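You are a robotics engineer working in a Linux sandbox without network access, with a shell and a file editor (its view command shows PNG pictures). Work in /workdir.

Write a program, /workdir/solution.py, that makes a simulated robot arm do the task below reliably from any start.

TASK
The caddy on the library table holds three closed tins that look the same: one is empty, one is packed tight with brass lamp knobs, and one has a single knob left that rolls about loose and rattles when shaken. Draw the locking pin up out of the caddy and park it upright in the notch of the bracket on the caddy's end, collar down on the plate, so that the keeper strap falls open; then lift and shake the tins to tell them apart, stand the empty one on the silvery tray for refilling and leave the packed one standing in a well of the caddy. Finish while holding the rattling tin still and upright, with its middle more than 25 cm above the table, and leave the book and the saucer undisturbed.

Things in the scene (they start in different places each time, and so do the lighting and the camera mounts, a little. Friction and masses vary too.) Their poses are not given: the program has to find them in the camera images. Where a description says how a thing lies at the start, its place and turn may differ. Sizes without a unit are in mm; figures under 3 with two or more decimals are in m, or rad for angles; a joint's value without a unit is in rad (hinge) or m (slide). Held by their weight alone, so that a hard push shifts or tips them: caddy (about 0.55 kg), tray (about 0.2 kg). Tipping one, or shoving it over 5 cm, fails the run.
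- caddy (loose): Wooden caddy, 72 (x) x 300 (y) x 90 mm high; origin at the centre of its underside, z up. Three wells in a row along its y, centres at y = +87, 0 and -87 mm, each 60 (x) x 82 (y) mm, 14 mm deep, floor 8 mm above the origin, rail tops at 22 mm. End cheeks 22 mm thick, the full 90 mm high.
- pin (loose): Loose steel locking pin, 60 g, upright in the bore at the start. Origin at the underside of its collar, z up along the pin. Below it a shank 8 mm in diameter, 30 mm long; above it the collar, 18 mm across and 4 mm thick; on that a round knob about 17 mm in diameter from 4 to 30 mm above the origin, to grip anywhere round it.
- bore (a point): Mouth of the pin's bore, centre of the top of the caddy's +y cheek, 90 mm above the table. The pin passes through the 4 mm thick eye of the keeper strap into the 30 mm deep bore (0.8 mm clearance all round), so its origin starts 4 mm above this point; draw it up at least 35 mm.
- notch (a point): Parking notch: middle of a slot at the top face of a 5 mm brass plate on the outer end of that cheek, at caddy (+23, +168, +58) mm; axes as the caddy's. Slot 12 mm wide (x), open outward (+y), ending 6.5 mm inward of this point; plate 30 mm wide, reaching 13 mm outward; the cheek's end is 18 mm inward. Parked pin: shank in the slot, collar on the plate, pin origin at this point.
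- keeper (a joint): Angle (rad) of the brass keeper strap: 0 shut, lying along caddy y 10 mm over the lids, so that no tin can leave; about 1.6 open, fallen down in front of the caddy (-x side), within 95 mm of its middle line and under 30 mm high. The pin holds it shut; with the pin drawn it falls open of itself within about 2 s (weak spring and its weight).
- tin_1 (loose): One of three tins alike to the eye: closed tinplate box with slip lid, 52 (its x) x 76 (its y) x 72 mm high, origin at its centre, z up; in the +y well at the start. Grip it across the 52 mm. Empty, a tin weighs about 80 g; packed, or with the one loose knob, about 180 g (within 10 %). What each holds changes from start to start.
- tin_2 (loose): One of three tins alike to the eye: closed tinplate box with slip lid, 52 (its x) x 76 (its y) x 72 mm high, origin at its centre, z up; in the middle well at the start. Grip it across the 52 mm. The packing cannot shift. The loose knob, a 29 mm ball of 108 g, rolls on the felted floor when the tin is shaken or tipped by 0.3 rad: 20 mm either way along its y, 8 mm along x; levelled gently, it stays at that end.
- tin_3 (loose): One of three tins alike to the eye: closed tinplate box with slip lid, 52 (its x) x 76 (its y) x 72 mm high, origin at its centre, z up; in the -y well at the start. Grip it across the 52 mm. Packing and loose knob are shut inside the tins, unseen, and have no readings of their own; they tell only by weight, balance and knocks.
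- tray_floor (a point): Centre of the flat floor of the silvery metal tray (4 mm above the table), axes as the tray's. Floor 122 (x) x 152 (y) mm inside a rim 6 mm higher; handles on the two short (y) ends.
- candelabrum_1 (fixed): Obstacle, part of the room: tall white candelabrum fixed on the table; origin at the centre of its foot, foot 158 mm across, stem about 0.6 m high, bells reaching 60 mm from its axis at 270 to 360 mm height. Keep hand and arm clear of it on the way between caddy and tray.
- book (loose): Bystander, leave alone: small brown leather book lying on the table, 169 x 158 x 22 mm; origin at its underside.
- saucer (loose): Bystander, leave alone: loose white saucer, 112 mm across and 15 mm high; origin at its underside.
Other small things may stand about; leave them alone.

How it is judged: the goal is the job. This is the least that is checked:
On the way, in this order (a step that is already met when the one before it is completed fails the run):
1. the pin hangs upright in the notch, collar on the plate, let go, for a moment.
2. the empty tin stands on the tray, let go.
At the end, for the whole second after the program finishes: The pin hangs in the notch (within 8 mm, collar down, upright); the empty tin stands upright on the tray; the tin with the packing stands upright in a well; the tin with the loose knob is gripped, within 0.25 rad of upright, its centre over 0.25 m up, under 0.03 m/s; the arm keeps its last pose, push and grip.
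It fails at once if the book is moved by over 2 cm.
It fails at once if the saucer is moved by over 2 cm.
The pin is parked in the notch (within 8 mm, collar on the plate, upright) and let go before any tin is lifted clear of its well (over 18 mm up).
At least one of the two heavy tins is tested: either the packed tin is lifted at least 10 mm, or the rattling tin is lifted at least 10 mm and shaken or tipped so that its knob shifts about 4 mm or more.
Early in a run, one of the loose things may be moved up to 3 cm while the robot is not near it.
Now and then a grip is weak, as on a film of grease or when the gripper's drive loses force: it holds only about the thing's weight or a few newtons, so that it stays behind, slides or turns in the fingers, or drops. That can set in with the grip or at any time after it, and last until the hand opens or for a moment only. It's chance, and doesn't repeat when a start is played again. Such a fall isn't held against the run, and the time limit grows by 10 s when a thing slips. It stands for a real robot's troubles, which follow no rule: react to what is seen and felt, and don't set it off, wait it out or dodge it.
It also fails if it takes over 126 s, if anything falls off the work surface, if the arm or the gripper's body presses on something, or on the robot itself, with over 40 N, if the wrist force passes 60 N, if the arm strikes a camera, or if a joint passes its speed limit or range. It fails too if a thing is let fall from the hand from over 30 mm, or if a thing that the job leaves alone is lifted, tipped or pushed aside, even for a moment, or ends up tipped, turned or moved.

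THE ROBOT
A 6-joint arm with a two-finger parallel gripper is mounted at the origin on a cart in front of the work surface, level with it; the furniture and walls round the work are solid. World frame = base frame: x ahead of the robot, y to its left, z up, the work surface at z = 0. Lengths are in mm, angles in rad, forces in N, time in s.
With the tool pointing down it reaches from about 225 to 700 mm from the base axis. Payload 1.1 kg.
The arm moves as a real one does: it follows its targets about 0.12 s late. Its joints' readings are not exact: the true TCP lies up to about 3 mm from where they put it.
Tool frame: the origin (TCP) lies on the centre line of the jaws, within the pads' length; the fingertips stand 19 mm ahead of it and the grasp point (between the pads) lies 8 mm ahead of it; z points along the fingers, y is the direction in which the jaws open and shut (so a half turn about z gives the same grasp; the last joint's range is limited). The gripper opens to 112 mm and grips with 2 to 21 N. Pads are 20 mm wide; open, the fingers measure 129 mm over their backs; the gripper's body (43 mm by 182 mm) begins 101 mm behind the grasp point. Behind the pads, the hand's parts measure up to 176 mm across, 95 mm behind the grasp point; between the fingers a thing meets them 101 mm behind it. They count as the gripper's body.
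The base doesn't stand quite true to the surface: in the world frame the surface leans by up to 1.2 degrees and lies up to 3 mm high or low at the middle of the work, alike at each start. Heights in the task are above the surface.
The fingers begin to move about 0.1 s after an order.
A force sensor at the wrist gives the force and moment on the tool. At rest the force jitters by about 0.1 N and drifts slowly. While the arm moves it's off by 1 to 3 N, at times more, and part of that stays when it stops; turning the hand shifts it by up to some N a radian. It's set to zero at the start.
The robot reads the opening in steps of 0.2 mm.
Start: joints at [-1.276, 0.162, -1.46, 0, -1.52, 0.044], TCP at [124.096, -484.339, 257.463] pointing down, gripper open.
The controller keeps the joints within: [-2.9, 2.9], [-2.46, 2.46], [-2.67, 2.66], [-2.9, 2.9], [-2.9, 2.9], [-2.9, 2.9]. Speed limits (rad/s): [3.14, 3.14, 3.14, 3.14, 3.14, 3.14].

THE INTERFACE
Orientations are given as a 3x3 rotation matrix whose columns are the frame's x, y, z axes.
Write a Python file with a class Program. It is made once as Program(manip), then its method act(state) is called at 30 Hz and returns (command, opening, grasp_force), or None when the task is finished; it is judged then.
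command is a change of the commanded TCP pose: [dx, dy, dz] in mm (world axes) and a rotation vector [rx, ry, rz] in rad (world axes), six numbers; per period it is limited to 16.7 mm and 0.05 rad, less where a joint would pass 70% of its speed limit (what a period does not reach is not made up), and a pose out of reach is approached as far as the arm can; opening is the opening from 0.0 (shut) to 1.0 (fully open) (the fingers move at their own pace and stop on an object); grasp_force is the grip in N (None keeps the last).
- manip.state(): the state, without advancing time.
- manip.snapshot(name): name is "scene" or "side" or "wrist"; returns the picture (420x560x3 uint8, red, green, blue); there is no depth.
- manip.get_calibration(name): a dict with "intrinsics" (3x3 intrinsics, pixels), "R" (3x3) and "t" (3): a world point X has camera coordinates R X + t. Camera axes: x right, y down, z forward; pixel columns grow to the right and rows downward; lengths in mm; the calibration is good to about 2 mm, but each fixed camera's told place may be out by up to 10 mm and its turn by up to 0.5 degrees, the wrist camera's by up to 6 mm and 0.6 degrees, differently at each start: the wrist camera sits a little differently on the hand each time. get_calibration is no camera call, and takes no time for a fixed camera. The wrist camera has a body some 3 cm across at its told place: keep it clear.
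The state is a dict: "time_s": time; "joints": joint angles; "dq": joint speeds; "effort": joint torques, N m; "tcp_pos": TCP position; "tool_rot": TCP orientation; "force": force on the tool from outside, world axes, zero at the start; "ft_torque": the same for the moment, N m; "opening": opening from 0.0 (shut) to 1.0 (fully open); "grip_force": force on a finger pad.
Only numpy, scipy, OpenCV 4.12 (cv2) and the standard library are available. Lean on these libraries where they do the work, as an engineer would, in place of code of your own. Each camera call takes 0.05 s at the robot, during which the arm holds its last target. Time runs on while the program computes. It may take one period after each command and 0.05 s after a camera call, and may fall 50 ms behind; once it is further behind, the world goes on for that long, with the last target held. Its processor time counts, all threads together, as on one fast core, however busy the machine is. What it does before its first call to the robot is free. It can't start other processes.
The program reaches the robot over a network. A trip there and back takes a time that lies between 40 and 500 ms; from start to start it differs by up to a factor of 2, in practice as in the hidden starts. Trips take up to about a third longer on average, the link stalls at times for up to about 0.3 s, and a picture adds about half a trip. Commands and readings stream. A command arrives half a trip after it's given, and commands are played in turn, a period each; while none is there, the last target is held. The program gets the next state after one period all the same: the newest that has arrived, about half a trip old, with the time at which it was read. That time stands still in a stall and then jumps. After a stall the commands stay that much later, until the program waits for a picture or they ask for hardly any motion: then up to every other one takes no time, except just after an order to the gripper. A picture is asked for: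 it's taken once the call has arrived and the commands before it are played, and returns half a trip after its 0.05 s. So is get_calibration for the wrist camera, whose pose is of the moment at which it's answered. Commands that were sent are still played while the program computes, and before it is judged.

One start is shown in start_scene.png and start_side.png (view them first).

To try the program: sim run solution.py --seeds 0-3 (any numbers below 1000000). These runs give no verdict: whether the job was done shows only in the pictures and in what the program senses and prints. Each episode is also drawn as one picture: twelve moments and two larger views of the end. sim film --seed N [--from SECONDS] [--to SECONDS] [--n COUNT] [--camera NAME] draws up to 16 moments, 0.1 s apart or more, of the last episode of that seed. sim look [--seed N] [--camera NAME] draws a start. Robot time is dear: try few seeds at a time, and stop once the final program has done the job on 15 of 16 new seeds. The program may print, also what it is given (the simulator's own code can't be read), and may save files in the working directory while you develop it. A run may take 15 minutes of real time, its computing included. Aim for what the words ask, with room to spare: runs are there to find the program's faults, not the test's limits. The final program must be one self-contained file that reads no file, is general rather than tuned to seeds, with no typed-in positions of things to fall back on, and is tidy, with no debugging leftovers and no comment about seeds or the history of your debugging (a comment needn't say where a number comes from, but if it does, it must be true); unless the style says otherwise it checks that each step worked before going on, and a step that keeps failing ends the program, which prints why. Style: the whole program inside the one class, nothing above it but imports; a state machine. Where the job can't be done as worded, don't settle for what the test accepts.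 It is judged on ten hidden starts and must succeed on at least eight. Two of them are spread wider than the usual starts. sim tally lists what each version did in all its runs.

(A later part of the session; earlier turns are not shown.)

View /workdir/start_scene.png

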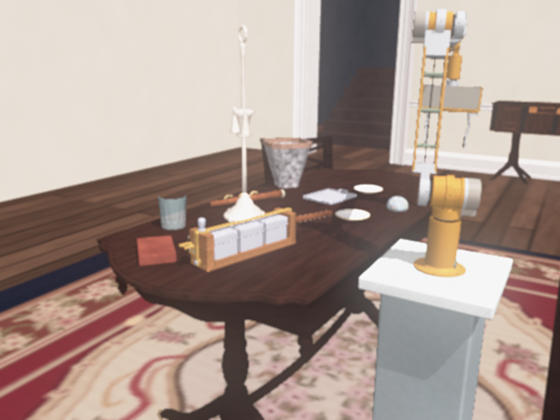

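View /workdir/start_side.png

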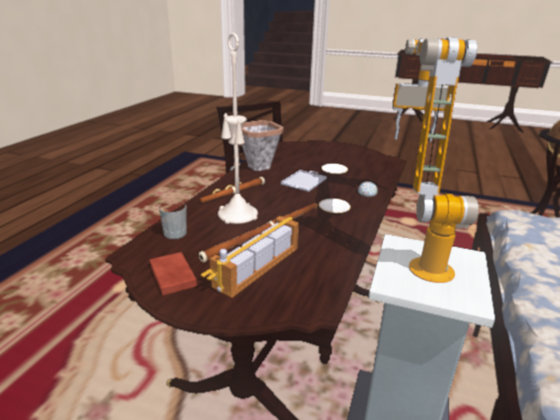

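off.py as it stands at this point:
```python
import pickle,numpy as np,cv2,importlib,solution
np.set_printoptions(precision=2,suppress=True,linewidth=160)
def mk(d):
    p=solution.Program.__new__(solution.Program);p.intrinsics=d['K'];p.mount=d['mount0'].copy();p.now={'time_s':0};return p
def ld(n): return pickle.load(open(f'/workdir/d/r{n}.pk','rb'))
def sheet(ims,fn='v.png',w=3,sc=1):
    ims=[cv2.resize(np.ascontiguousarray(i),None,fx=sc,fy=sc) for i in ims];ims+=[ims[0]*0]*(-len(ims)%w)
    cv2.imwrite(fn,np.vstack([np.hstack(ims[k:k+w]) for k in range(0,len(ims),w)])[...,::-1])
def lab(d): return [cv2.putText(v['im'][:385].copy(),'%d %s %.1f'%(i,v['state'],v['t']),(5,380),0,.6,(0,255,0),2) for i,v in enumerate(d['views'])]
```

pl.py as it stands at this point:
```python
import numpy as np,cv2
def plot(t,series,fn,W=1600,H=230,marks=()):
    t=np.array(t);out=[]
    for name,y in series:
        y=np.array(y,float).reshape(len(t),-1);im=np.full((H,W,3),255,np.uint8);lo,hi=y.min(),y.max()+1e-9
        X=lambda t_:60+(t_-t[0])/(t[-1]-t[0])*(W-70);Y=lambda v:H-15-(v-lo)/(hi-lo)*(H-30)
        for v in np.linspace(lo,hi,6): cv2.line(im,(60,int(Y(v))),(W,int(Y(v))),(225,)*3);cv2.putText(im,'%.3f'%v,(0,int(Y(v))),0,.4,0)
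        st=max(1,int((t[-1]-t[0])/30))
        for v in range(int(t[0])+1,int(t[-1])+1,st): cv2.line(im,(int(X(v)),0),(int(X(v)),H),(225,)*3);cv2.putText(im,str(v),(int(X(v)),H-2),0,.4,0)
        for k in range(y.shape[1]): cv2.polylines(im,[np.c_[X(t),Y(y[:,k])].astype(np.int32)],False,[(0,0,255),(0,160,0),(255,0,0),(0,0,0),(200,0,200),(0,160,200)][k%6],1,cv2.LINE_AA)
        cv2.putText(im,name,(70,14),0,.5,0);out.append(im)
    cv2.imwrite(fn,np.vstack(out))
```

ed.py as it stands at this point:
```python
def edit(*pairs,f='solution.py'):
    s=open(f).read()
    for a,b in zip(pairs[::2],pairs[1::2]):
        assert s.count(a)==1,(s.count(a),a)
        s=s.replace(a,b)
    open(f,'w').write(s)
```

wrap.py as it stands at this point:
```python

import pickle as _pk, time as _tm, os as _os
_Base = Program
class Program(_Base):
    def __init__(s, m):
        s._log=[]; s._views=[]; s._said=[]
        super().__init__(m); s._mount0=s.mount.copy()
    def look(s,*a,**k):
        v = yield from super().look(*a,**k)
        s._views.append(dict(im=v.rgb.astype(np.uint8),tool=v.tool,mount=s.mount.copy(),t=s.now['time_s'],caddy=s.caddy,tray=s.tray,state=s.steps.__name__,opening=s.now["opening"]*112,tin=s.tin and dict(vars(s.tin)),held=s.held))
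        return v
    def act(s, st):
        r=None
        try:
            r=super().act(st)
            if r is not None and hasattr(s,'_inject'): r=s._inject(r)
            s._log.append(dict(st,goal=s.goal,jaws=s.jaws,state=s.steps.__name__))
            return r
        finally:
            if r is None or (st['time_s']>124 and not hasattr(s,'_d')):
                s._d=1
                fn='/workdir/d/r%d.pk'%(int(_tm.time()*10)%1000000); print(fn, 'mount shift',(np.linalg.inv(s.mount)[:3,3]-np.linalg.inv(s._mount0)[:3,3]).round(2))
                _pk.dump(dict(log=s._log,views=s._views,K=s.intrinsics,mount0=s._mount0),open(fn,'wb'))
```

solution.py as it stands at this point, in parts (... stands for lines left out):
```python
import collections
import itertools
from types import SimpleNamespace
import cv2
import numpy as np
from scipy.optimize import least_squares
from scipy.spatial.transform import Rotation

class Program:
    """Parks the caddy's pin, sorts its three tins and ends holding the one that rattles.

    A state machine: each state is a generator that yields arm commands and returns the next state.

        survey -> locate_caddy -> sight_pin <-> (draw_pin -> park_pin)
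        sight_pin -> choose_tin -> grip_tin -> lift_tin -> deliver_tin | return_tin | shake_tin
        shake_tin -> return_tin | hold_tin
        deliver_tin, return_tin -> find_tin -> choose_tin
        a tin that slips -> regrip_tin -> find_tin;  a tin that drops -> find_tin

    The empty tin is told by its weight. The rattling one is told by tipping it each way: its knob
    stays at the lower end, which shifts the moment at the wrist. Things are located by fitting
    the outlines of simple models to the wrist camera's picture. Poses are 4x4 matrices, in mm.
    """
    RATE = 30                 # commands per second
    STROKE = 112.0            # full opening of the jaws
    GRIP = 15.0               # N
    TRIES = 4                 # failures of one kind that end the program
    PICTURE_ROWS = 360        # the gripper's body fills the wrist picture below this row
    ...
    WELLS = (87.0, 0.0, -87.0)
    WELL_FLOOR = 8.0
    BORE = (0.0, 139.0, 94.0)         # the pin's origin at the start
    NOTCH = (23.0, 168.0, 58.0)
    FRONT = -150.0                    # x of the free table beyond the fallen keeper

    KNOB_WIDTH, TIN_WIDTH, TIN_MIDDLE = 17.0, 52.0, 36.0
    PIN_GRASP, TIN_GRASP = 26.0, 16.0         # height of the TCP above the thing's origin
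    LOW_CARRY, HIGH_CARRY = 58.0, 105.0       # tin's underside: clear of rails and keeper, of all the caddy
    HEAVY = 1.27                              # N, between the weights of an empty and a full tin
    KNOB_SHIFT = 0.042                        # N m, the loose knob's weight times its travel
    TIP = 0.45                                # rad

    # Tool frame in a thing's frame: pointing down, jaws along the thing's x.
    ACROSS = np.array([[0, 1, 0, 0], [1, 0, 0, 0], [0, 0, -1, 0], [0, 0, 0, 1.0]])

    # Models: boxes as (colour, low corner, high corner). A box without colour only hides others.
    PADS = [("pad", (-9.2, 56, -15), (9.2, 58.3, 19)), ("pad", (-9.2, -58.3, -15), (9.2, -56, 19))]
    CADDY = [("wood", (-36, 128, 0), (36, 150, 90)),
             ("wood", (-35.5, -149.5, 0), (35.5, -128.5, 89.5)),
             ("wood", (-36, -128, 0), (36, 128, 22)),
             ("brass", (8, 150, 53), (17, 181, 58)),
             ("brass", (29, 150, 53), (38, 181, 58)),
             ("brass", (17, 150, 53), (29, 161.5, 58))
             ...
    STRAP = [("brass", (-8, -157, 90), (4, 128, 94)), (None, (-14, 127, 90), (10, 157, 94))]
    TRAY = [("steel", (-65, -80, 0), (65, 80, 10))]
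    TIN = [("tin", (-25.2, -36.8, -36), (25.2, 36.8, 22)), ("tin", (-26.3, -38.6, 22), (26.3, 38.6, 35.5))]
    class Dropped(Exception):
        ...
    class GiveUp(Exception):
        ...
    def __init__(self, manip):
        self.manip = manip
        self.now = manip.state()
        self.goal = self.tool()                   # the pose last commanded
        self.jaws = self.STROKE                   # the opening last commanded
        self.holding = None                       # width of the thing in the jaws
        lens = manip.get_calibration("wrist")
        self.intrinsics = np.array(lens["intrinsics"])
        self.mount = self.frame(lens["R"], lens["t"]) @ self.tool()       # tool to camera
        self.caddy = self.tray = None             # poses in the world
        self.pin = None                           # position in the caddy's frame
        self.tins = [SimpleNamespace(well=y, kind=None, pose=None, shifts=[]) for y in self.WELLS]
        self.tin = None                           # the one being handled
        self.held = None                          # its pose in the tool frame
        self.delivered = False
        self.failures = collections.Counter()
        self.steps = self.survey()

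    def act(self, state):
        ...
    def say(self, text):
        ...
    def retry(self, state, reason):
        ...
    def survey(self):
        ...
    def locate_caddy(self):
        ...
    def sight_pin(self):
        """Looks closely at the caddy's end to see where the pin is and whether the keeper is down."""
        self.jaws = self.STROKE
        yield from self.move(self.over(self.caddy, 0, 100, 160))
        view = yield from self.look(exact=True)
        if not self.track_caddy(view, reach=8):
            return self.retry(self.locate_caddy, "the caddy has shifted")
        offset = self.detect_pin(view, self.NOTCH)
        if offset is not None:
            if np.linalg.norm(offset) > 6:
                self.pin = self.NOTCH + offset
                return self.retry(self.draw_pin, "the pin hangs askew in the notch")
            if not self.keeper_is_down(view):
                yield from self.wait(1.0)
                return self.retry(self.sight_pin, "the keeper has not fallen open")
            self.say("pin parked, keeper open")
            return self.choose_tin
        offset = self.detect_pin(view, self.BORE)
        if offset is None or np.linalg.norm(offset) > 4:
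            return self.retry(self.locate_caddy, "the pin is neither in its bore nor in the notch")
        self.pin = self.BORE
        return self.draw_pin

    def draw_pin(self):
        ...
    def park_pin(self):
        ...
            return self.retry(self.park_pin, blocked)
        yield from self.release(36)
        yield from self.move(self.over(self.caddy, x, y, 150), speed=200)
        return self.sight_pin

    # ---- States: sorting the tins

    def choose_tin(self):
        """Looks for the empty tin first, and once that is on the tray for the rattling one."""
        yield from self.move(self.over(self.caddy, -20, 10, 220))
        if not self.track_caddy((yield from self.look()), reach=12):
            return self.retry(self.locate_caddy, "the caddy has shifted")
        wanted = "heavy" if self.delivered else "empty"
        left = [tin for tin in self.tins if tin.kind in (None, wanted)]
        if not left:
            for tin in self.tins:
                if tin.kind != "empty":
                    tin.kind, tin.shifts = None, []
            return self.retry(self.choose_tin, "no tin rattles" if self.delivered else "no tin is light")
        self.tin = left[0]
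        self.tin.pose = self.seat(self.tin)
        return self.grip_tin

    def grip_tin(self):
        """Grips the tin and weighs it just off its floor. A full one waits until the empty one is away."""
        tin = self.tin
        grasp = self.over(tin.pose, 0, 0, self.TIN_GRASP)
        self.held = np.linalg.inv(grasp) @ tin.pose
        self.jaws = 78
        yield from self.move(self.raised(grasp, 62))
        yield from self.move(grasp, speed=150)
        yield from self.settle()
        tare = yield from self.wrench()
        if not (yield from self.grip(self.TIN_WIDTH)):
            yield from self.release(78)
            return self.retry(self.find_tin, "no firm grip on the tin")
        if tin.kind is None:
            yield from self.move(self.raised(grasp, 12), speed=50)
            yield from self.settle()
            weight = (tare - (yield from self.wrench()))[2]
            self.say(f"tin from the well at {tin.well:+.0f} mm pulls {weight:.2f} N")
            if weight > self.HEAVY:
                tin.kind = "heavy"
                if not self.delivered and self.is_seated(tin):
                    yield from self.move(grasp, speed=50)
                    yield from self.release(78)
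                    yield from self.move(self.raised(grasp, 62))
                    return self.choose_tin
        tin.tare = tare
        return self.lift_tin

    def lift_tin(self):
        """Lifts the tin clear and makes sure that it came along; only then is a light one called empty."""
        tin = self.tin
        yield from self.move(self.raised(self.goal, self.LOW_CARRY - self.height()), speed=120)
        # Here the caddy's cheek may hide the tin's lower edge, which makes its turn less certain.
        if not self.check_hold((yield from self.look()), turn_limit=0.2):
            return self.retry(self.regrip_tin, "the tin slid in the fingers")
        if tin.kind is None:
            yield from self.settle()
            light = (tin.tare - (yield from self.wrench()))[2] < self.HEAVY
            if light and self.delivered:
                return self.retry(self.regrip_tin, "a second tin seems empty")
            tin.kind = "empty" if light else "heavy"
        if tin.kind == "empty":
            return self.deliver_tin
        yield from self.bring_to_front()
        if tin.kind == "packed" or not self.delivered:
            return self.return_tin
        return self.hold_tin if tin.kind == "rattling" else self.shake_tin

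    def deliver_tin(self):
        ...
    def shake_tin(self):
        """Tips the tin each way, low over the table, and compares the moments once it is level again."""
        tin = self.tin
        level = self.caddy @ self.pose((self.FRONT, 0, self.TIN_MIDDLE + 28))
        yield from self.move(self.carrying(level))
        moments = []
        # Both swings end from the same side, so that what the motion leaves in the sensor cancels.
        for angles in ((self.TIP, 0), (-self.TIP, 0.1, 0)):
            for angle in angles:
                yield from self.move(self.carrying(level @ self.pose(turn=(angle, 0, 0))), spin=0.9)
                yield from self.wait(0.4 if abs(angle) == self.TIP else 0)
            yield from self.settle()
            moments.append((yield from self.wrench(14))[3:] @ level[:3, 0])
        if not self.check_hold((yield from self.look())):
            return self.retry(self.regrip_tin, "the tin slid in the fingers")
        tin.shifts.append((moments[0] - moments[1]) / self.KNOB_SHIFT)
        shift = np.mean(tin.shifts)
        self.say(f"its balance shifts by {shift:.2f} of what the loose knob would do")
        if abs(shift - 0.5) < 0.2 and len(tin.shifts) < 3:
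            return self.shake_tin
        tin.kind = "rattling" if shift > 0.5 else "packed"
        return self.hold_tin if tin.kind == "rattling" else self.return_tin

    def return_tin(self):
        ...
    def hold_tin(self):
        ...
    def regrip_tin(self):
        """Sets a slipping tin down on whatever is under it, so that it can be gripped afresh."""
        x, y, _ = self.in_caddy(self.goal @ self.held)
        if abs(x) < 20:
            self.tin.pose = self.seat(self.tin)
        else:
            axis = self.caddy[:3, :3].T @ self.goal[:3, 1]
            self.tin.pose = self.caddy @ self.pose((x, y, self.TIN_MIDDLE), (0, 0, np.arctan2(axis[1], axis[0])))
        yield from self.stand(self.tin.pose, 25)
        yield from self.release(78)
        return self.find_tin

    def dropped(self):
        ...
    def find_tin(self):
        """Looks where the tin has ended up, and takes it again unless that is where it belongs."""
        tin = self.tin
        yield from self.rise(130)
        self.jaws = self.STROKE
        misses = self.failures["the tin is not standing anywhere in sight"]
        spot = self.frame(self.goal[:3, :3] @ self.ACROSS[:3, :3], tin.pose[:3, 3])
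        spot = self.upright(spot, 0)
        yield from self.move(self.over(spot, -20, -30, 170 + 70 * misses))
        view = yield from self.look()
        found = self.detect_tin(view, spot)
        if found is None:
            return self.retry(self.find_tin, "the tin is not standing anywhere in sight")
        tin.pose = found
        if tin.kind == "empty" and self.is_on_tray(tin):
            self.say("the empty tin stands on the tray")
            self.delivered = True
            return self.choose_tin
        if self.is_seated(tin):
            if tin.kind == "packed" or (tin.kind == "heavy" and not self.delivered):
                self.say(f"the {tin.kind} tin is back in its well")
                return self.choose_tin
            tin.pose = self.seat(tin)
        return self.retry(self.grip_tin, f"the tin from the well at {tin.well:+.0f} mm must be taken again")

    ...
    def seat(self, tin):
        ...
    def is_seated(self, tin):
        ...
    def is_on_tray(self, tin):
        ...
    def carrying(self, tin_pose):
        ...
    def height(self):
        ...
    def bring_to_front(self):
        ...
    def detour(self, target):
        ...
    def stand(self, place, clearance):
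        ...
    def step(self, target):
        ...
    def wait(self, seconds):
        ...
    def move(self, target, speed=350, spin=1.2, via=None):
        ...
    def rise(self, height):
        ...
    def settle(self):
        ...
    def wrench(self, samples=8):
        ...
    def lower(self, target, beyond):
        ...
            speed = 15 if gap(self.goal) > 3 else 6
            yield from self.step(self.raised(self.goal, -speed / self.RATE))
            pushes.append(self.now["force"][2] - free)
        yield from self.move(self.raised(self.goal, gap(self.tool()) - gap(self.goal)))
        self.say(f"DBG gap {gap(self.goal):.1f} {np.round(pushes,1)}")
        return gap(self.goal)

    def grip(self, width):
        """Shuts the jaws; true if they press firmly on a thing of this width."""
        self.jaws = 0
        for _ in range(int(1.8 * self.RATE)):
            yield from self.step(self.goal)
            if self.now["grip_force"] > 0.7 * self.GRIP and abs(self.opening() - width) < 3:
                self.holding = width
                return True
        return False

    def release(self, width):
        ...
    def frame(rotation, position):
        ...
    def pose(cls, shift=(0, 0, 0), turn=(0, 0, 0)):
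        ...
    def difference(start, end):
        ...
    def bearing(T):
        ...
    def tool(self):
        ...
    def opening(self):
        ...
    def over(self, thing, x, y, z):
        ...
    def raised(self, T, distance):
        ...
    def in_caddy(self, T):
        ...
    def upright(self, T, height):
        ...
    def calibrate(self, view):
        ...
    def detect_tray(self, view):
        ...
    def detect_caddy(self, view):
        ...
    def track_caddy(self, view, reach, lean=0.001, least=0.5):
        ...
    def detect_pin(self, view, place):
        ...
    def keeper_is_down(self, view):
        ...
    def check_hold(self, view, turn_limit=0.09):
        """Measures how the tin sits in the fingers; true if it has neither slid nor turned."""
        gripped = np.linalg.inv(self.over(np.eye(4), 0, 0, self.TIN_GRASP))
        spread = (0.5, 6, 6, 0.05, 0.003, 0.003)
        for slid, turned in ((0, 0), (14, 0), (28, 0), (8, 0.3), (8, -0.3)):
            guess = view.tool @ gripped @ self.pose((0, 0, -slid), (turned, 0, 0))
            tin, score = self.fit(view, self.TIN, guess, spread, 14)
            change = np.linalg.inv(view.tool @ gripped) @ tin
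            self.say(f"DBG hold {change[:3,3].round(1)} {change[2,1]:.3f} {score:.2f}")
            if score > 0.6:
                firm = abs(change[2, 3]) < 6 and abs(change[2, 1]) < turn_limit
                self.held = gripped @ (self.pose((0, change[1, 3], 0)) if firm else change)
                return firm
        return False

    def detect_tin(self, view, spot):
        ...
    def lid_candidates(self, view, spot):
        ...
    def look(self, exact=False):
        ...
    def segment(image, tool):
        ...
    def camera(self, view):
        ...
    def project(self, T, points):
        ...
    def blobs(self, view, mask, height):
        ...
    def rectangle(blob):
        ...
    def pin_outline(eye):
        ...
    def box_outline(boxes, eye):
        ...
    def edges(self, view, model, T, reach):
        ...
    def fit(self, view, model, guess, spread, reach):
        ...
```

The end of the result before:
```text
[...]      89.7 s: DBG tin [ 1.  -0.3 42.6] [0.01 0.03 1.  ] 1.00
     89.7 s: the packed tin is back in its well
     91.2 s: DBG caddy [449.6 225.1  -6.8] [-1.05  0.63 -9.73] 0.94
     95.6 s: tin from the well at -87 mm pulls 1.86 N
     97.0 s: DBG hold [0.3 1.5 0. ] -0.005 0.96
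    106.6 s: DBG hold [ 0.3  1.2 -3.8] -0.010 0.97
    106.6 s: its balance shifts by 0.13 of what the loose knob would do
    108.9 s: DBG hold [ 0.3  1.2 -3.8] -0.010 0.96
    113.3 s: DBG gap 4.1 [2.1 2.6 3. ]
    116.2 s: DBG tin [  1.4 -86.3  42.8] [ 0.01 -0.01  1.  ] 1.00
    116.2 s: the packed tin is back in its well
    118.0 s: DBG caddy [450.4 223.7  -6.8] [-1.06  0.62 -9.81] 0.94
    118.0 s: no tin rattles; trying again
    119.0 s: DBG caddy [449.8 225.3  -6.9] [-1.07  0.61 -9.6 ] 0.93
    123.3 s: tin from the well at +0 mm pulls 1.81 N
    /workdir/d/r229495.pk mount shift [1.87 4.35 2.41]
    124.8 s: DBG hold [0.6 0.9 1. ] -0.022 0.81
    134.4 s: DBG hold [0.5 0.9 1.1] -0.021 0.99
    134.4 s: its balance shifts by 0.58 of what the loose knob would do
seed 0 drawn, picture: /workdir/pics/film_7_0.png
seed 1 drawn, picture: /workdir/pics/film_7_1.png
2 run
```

```bash
cd /workdir; python3 - <<'E'
from off import *
from pl import plot
out=[]
for n,spans in ((229690,((71,81),(111,121))),(229495,((55,65),(98,108)))):
  d=ld(n);L=d['log'];t=np.array([s['time_s'] for s in L]);g=lambda k:np.array([s[k] for s in L])
  for a,b in spans:
    k=(t>a)&(t<b);R=g('tool_rot')[k];R0=R[-30]
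    ang=np.array([cv2.Rodrigues(R0.T@r)[0].ravel() for r in R])[:,1]
    T=g('ft_torque')[k]@R0[:,1];A=np.c_[np.ones(k.sum()),np.sin(ang),np.cos(ang)]
    c=np.linalg.lstsq(A,T,rcond=None)[0];print(c,np.unique(g('grip_force')[k].round(0)))
    plot(t[k],[('res,ang/10',np.c_[(T-A@c).clip(-.05,.05),ang/10])],'v1.png',W=1500,H=330);out.append(cv2.imread('v1.png'))
cv2.imwrite('v1.png',np.vstack(out))
d=ld(229690);L=d['log']
print([(round(s['time_s'],1),round(s['grip_force'],1),round(s['opening']*112,1),round(float(s['force'][2]),1)) for s in L if 40.5<s['time_s']<44][::3])
E
```

View /workdir/v1.png

```text
[-0.26 -0.87 -0.19] [15.]
[-0.25 -0.91 -0.2 ] [15.]
[ 0.05 -0.99  0.  ] [15.]
[ 0.09 -1.02 -0.04] [ 8. 15.]
[(40.5, 0.0, 78.0, 0.3), (40.6, 0.0, 78.0, 0.2), (40.7, 0.0, 78.0, 0.3), (40.8, 0.0, 78.0, 0.3), (40.9, 0.0, 73.3, 0.2), (41.0, 0.0, 61.2, 0.2), (41.1, 15.0, 52.2, 0.3), (41.2, 15.0, 52.2, 0.2), (41.3, 2.1, 52.2, 0.1), (41.4, 1.8, 52.2, -0.1), (41.5, 1.8, 52.2, 0.2), (41.6, 1.8, 52.2, -0.4), (41.7, 1.8, 52.2, 0.1), (41.8, 1.8, 52.2, 0.1), (41.9, 1.8, 52.2, -0.0), (42.0, 1.8, 52.2, -0.1), (42.1, 1.8, 52.2, -0.1), (42.2, 1.8, 52.2, 0.2), (42.3, 1.8, 52.2, 0.0), (42.4, 1.8, 52.2, 0.1), (42.5, 1.8, 52.2, 0.0), (42.6, 1.8, 52.2, 0.0), (42.7, 1.8, 52.2, -0.3), (42.8, 1.8, 52.2, -0.8), (42.9, 1.8, 52.2, -0.7), (43.0, 1.8, 52.2, 0.3), (43.6, 0.0, 0.5, 0.2), (43.7, 0.0, 0.5, 0.1), (43.8, 0.0, 0.5, 0.2), (43.9, 0.0, 0.5, 0.2)]
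```

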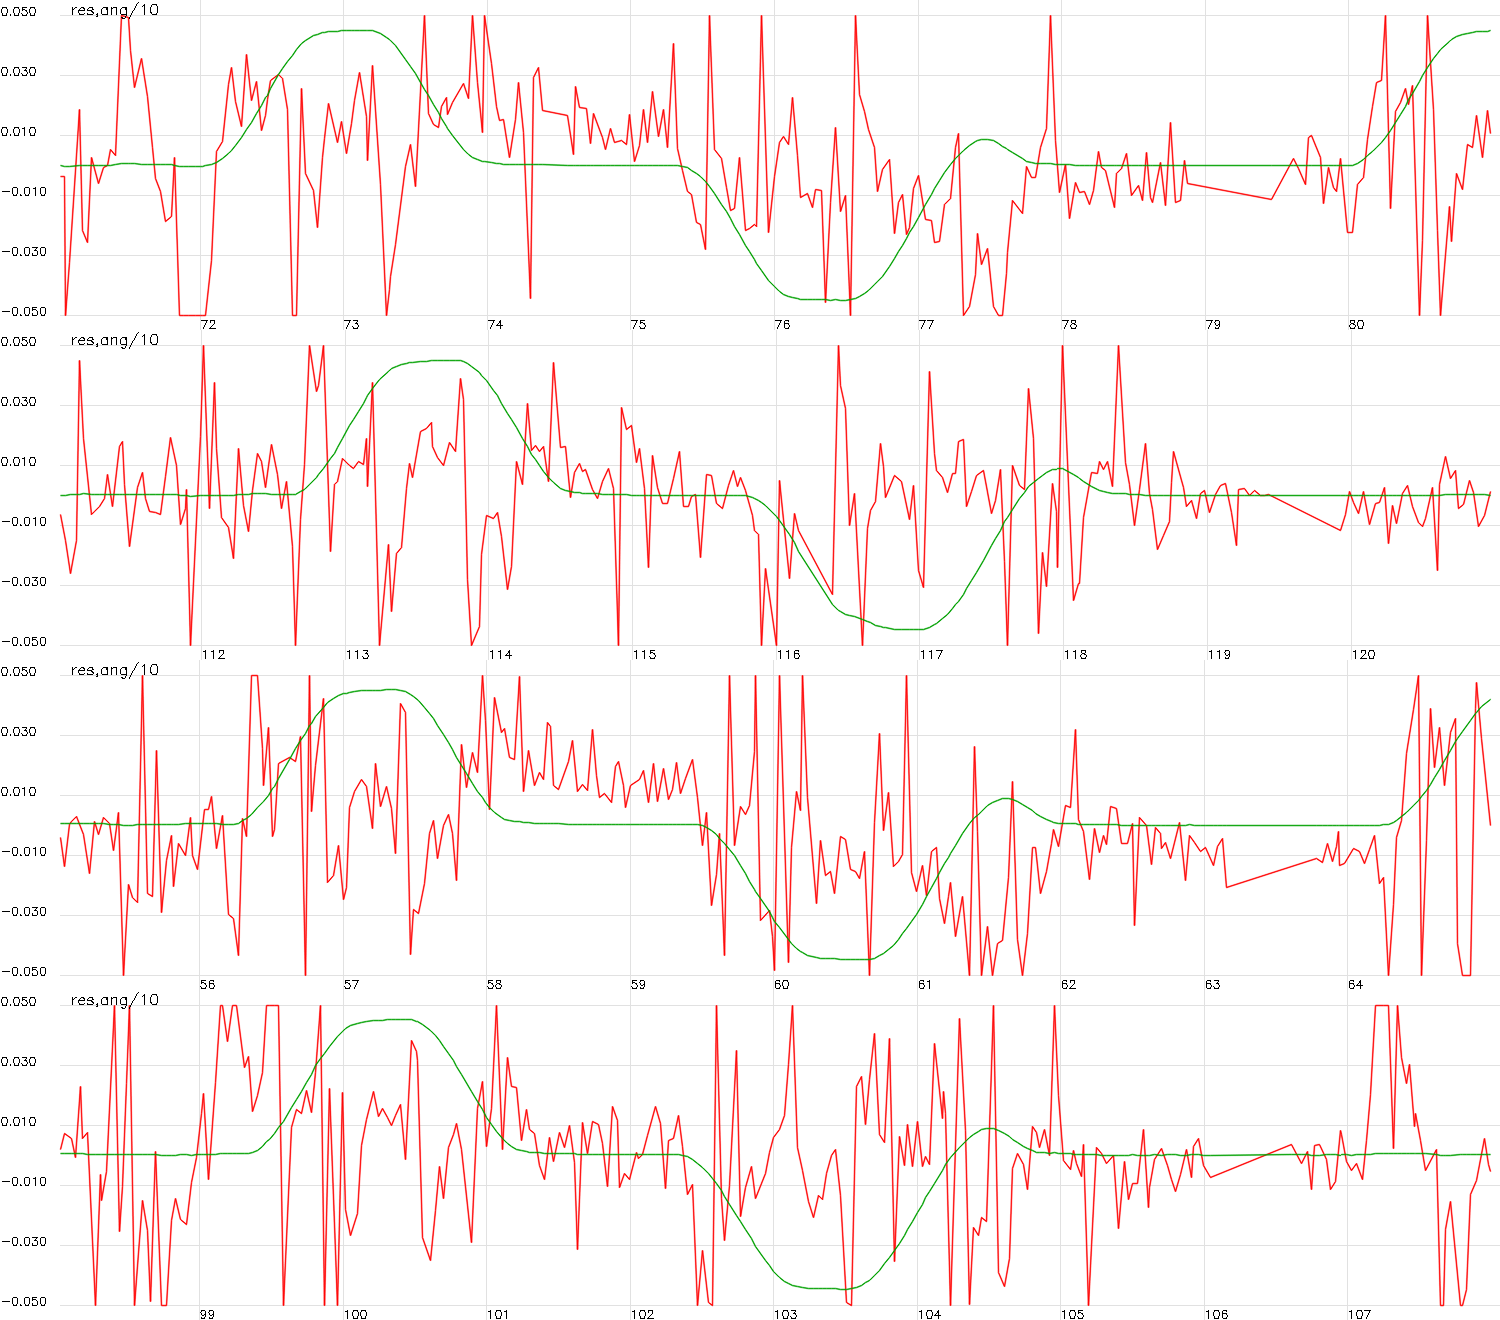

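```bash
cd /workdir; python3 - <<'E'
from ed import edit
edit('''        # Both swings end from the same side, so that what the motion leaves in the sensor cancels.
        for angles in ((self.TIP, 0), (-self.TIP, 0.1, 0)):
            for angle in angles:
                yield from self.move(self.carrying(level @ self.pose(turn=(angle, 0, 0))), spin=0.9)
                yield from self.wait(0.4 if abs(angle) == self.TIP else 0)
            yield from self.settle()
            moments.append((yield from self.wrench(14))[3:] @ level[:3, 0])
''','''        for angle in (self.TIP, -self.TIP):
            yield from self.move(self.carrying(level @ self.pose(turn=(angle, 0, 0))))
            yield from self.wait(0.3)
            yield from self.move(self.carrying(level), spin=0.7)
            yield from self.settle()
            yield from self.wait(0.3)
            moments.append((yield from self.wrench(12))[3:] @ level[:3, 0])
''',
'''        if abs(shift - 0.5) < 0.2 and len(tin.shifts) < 3:
            return self.shake_tin
        tin.kind = "rattling" if shift > 0.5 else "packed"
''','''        # The swings leave a little moment in the sensor; a tin already found packed shows how much.
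        border = min([0.6] + [np.mean(other.shifts) + 0.3 for other in self.tins if other.kind == "packed"])
        if abs(shift - border) < 0.12 and len(tin.shifts) < 2:
            return self.shake_tin
        tin.kind = "rattling" if shift > border else "packed"
''',
'TIP = 0.45 ','TIP = 0.42 ',
'''        sight_pin -> choose_tin -> grip_tin''','''        sight_pin -> review_caddy -> choose_tin -> grip_tin''',
'''        deliver_tin, return_tin -> find_tin -> choose_tin''','''        deliver_tin, return_tin -> find_tin -> review_caddy''',
'''    def choose_tin(self):
        """Looks for the empty tin first, and once that is on the tray for the rattling one."""
        yield from self.move(self.over(self.caddy, -20, 10, 220))
        if not self.track_caddy((yield from self.look()), reach=12):
            return self.retry(self.locate_caddy, "the caddy has shifted")
''','''    def review_caddy(self):
        """Measures the caddy afresh from above the tins."""
        yield from self.move(self.over(self.caddy, -20, 10, 200), speed=450)
        if not self.track_caddy((yield from self.look()), reach=12):
            return self.retry(self.locate_caddy, "the caddy has shifted")
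        return self.choose_tin

    def choose_tin(self):
        """Goes for the empty tin first, and once that is on the tray for the rattling one."""
''',
'''        self.tin.pose = self.seat(self.tin)
        return self.grip_tin
''','''        self.tin.pose = self.seat(self.tin)
        yield from self.rise(122)
        return self.grip_tin
''',
'''            self.say("pin parked, keeper open")
            return self.choose_tin''','''            self.say("pin parked, keeper open")
            return self.review_caddy''',
'''            self.delivered = True
            return self.choose_tin''','''            self.delivered = True
            return self.review_caddy''',
'''back in its well")
                return self.choose_tin''','''back in its well")
                return self.review_caddy''',
'''                    yield from self.release(78)
                    yield from self.move(self.raised(grasp, 62))
                    return self.choose_tin
''','''                    yield from self.release(78)
                    return self.choose_tin
''',
'''        if not (yield from self.grip(self.TIN_WIDTH)):
            yield from self.release(78)
            return self.retry(self.find_tin, "no firm grip on the tin")
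        if tin.kind is None:
            yield from self.move(self.raised(grasp, 12), speed=50)
            yield from self.settle()
            weight = (tare - (yield from self.wrench()))[2]
            self.say(f"tin from the well at {tin.well:+.0f} mm pulls {weight:.2f} N")
            if weight > self.HEAVY:
                tin.kind = "heavy"
                if not self.delivered and self.is_seated(tin):
                    yield from self.move(grasp, speed=50)
                    yield from self.release(78)
                    return self.choose_tin
        tin.tare = tare
        return self.lift_tin
''','''        if not (yield from self.grip(self.TIN_WIDTH)):
            yield from self.release(78)
            return self.retry(self.find_tin, "no firm grip on the tin")
        yield from self.move(self.raised(grasp, 12), speed=50)
        yield from self.settle()
        weight = (self.tare - (yield from self.wrench()))[2]
        self.say(f"the tin from the well at {tin.well:+.0f} mm pulls {weight:.2f} N")
        if tin.kind is None and weight > self.HEAVY:
            tin.kind = "heavy"
        waits = tin.kind == "heavy" and not self.delivered and self.is_seated(tin)
        least = self.HEAVY / 3 if tin.kind in (None, "empty") else self.HEAVY
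        if not waits and weight > least and self.is_firm():
            return self.lift_tin
        yield from self.move(grasp, speed=50)
        yield from self.release(78)
        return self.choose_tin if waits else self.retry(self.find_tin, "no firm grip on the tin")
''','        tare = yield from self.wrench()','        self.tare = yield from self.wrench()','(tin.tare -','(self.tare -',
'''        self.delivered = False
''','''        self.tare = None                          # the wrist's reading before it was gripped
        self.delivered = False                    # whether the empty tin is on the tray
''',
'''            if self.now["grip_force"] > 0.7 * self.GRIP and abs''','''            if self.is_firm() and abs''',
'''    def grip(self, width):''','''    def is_firm(self):
        return self.now["grip_force"] > 0.75 * self.GRIP

    def grip(self, width):''',
'''                firm = abs(change[2, 3]) < 6 and abs(change[2, 1]) < turn_limit
                self.held = gripped @ (self.pose((0, change[1, 3], 0)) if firm else change)
                return firm
''','''                square = abs(change[2, 3]) < 8 and abs(change[2, 1]) < turn_limit
                self.held = gripped @ (self.pose((0, *change[1:3, 3])) if square else change)
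                return square and self.is_firm()
''','true if it has neither slid nor turned','true if it has neither slid nor turned and the grip is firm',
)
s=open('wrap.py').read()
s=s.replace("            s._log.append(","""            w=bool(s.holding) and st['grip_force']<11
            if w!=getattr(s,'_w',False): s.say(f"DBG !!! weak={w} gf={st['grip_force']:.1f} in {s.steps.__name__}")
            s._w=w
            s._log.append(""")
open('wrap.py','w').write(s)
E
cat solution.py wrap.py > dev.py; sim run dev.py --seeds 2-5 | grep -v -e 'DBG pads' -e 'DBG caddy'
```

```text
seed 2: ran (84.32 s, 0.13 s of it while the program computed)
  peaks (forces smoothed over 0.04 s; joint_speed as a share of its limit): {'wrist_N': 7.07, 'joint_speed': 0.38}
  printed:
      2.1 s: DBG tray 132 169 [ 503.4 -438.4   -4.9] 0.47 0.90
      8.6 s: DBG knob [0. 0. 0.] 0.00
      8.6 s: DBG knob [-2.4  0.8 -0.1] 0.94
     17.8 s: DBG gap -0.0 [1.3 1.7 2.1]
     21.1 s: DBG knob [ 0.8  2.4 -0.2] 1.00
     21.1 s: pin parked, keeper open
     26.3 s: the tin from the well at +87 mm pulls 0.95 N
     27.5 s: DBG hold [-0.2 -0.2  0.4] -0.050 0.99
     34.3 s: DBG hold [0.1 0.8 1.9] -0.021 0.99
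     34.3 s: DBG tray [ 515.5 -421.6    1.6] 0.97
     38.0 s: DBG gap 2.8 [3.4 3.9 4.2]
     40.7 s: DBG tin [ 253.5 -563.1   44.1] [0.01 0.01 1.  ] 0.78
     40.7 s: the empty tin stands on the tray
     47.4 s: the tin from the well at +0 mm pulls 1.99 N
     48.6 s: DBG hold [-0.3  0.5 -0.5] 0.046 0.96
     57.4 s: DBG hold [-0.3  0.5 -0.5] 0.053 0.95
     57.4 s: its balance shifts by 0.07 of what the loose knob would do
     58.9 s: DBG hold [-0.2  0.5 -0.5] 0.052 0.95
     63.4 s: DBG gap -0.4 [1.7 2.1 2.7]
     65.9 s: DBG tin [ 1.6  2.5 44.6] [-0.    0.01  1.  ] 1.00
     65.9 s: the packed tin is back in its well
     71.0 s: the tin from the well at -87 mm pulls 1.62 N
     72.2 s: DBG hold [-0.   0.7  1.6] -0.004 0.99
     81.0 s: DBG hold [0.1 1.4 2.3] -0.022 0.99
     81.0 s: its balance shifts by 1.01 of what the loose knob would do
     82.8 s: DBG hold [0.  1.1 1.9] -0.014 0.99
     82.8 s: holding the rattling tin: done
    /workdir/d/r231661.pk mount shift [ 3.72 -1.31  0.37]
seed 3: ran (89.36 s, 0.05 s of it while the program computed)
  peaks (forces smoothed over 0.04 s; joint_speed as a share of its limit): {'wrist_N': 6.14, 'joint_speed': 0.43}
  printed:
      2.1 s: DBG tray 134 163 [ 493.2 -371.7   -6.2] 0.06 0.97
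      8.6 s: DBG knob [-0.  0.  0.] 0.00
      8.6 s: DBG knob [-2.   0.1  0.6] 0.86
     17.5 s: DBG gap 0.1 [1.5 2.  2.3]
     20.6 s: DBG knob [0.5 1.5 0.5] 1.00
     20.6 s: pin parked, keeper open
     25.1 s: DBG !!! weak=True gf=6.3 in grip_tin
     25.4 s: DBG !!! weak=False gf=15.0 in grip_tin
     26.1 s: the tin from the well at +87 mm pulls 1.96 N
     31.5 s: the tin from the well at +0 mm pulls 0.92 N
     32.8 s: DBG hold [0.1 1.3 1.3] -0.014 0.87
     38.3 s: DBG hold [0.2 1.1 1.8] -0.006 0.84
     38.3 s: DBG tray [ 509.4 -376.9    0.6] 0.97
     41.8 s: DBG gap 2.8 [1.3 1.4 1.8]
     44.4 s: DBG tin [ 190.8 -494.7   45.1] [0.06 0.04 1.  ] 0.80
     44.4 s: the empty tin stands on the tray
     50.9 s: the tin from the well at +87 mm pulls 1.93 N
     52.2 s: DBG hold [0.2 4.3 3.6] -0.088 0.82
     57.8 s: DBG !!! weak=True gf=9.2 in shake_tin
     57.8 s: DBG !!! weak=False gf=15.0 in shake_tin
     61.1 s: DBG hold [0.3 4.4 0. ] -0.019 0.93
     61.1 s: its balance shifts by 0.03 of what the loose knob would do
     63.0 s: DBG hold [ 0.   2.6 -2.3] 0.037 0.88
     67.7 s: DBG gap 0.5 [1.7 1.8 2.2]
     70.2 s: DBG tin [-0.1 90.1 44. ] [0. 0. 1.] 0.98
     70.2 s: the packed tin is back in its well
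     75.5 s: the tin from the well at -87 mm pulls 1.90 N
     76.7 s: DBG hold [0.3 0.2 1.8] -0.015 0.92
     86.0 s: DBG hold [0.3 0.3 1.8] -0.016 0.93
     86.0 s: its balance shifts by 1.19 of what the loose knob would do
     87.8 s: DBG hold [0.2 1.6 2.8] -0.052 0.72
     87.8 s: holding the rattling tin: done
    /workdir/d/r231758.pk mount shift [-0.86  0.19  4.24]
seed 4: ran (92.88 s, 0.1 s of it while the program computed)
  peaks (forces smoothed over 0.04 s; joint_speed as a share of its limit): {'wrist_N': 6.06, 'joint_speed': 0.33}
  printed:
      2.1 s: DBG tray 133 168 [ 433.2 -413.8   -5.2] 0.27 0.95
      8.6 s: DBG knob [ 0. -0.  0.] 0.00
      8.6 s: DBG knob [-2.2  0.8  0.3] 0.94
     17.7 s: DBG gap -0.1 [1.3 1.8 2. ]
     20.7 s: DBG knob [0.7 2.1 0.3] 1.00
     20.7 s: pin parked, keeper open
     26.0 s: the tin from the well at +87 mm pulls 1.92 N
     31.3 s: the tin from the well at +0 mm pulls 1.75 N
     36.8 s: the tin from the well at -87 mm pulls 0.83 N
     38.0 s: DBG hold [-0.   3.3  4. ] -0.087 0.83
     43.5 s: DBG hold [-0.   3.4  4.2] -0.092 0.80
     43.5 s: DBG tray [ 448.5 -418.6    1.4] 0.97
     46.4 s: DBG gap 6.7 [1.6 2.1 3.1]
     48.8 s: DBG tin [ 149.3 -588.    43.2] [0.07 0.04 1.  ] 0.97
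     48.8 s: the empty tin stands on the tray
     55.4 s: the tin from the well at +87 mm pulls 2.17 N
     56.6 s: DBG hold [-0.1  1.7  1.1] -0.018 0.97
     65.6 s: DBG hold [-0.2  1.6  1. ] -0.016 0.99
     65.6 s: its balance shifts by -0.08 of what the loose knob would do
     67.7 s: DBG hold [-0.2  1.6  1. ] -0.015 0.99
     72.2 s: DBG gap 1.0 [1.4 1.5 1.8]
     74.6 s: DBG tin [ 0.9 87.5 43.3] [0.   0.01 1.  ] 1.00
     74.6 s: the packed tin is back in its well
     79.7 s: the tin from the well at +0 mm pulls 1.82 N
     80.9 s: DBG hold [0.1 1.6 1.3] -0.055 0.83
     89.6 s: DBG hold [-0.1  1.4  1.1] -0.050 0.83
     89.6 s: its balance shifts by 0.97 of what the loose knob would do
     91.4 s: DBG hold [-0.   1.7  1.4] -0.056 0.83
     91.4 s: holding the rattling tin: done
    /workdir/d/r231787.pk mount shift [-1.88  0.4  -2.92]
seed 5: ran (90.31 s, 0.06 s of it while the program computed)
  peaks (forces smoothed over 0.04 s; joint_speed as a share of its limit): {'wrist_N': 6.78, 'joint_speed': 0.44}
  printed:
      2.1 s: DBG tray 133 159 [ 437.1 -398.7   -3.6] 0.43 0.96
      9.0 s: DBG knob [0. 0. 0.] 0.00
      9.0 s: DBG knob [-1.9  0.1  0.4] 0.94
     18.0 s: DBG gap 0.7 [1.2 1.6 2.2]
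     21.0 s: DBG knob [1.3 1.7 0.5] 1.00
     21.0 s: pin parked, keeper open
     26.7 s: the tin from the well at +87 mm pulls 1.69 N
     32.2 s: the tin from the well at +0 mm pulls 0.95 N
     33.4 s: DBG hold [-0.1  2.8  2. ] -0.080 0.86
     38.9 s: DBG hold [ 0.1 -2.9 -5.2] -0.111 0.83
     38.9 s: DBG tray [ 409.  -381.7    1.9] 0.77
     42.8 s: DBG gap -1.7 [1.3 1.7 2. ]
     45.2 s: DBG tin [  62.6 -478.3   48.1] [0.07 0.03 1.  ] 0.97
     45.2 s: the empty tin stands on the tray
     51.7 s: the tin from the well at +87 mm pulls 1.90 N
     53.0 s: DBG hold [-0.1  3.   2. ] -0.065 0.79
     61.9 s: DBG hold [-0.2  2.6  1.1] -0.038 0.84
     61.9 s: its balance shifts by 0.23 of what the loose knob would do
     64.2 s: DBG hold [-0.2  2.6  1.1] -0.037 0.84
     68.6 s: DBG gap 1.4 [1.6 2.5 2.7]
     71.1 s: DBG tin [ 1.5 87.5 45. ] [0.   0.02 1.  ] 1.00
     71.1 s: the packed tin is back in its well
     76.6 s: the tin from the well at -87 mm pulls 1.99 N
     77.8 s: DBG hold [-0.   1.4  0.3] -0.088 0.83
     87.0 s: DBG hold [-0.1  1.5  0.3] -0.088 0.84
     87.0 s: its balance shifts by 0.90 of what the loose knob would do
     88.8 s: DBG hold [-0.1  1.5  0.4] -0.089 0.91
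     88.8 s: holding the rattling tin: done
    /workdir/d/r231700.pk mount shift [-4.87 -1.82 -0.8 ]
seed 2 drawn, picture: /workdir/pics/film_11_2.png
seed 3 drawn, picture: /workdir/pics/film_11_3.png
seed 4 drawn, picture: /workdir/pics/film_11_4.png
seed 5 drawn, picture: /workdir/pics/film_11_5.png
4 run
```

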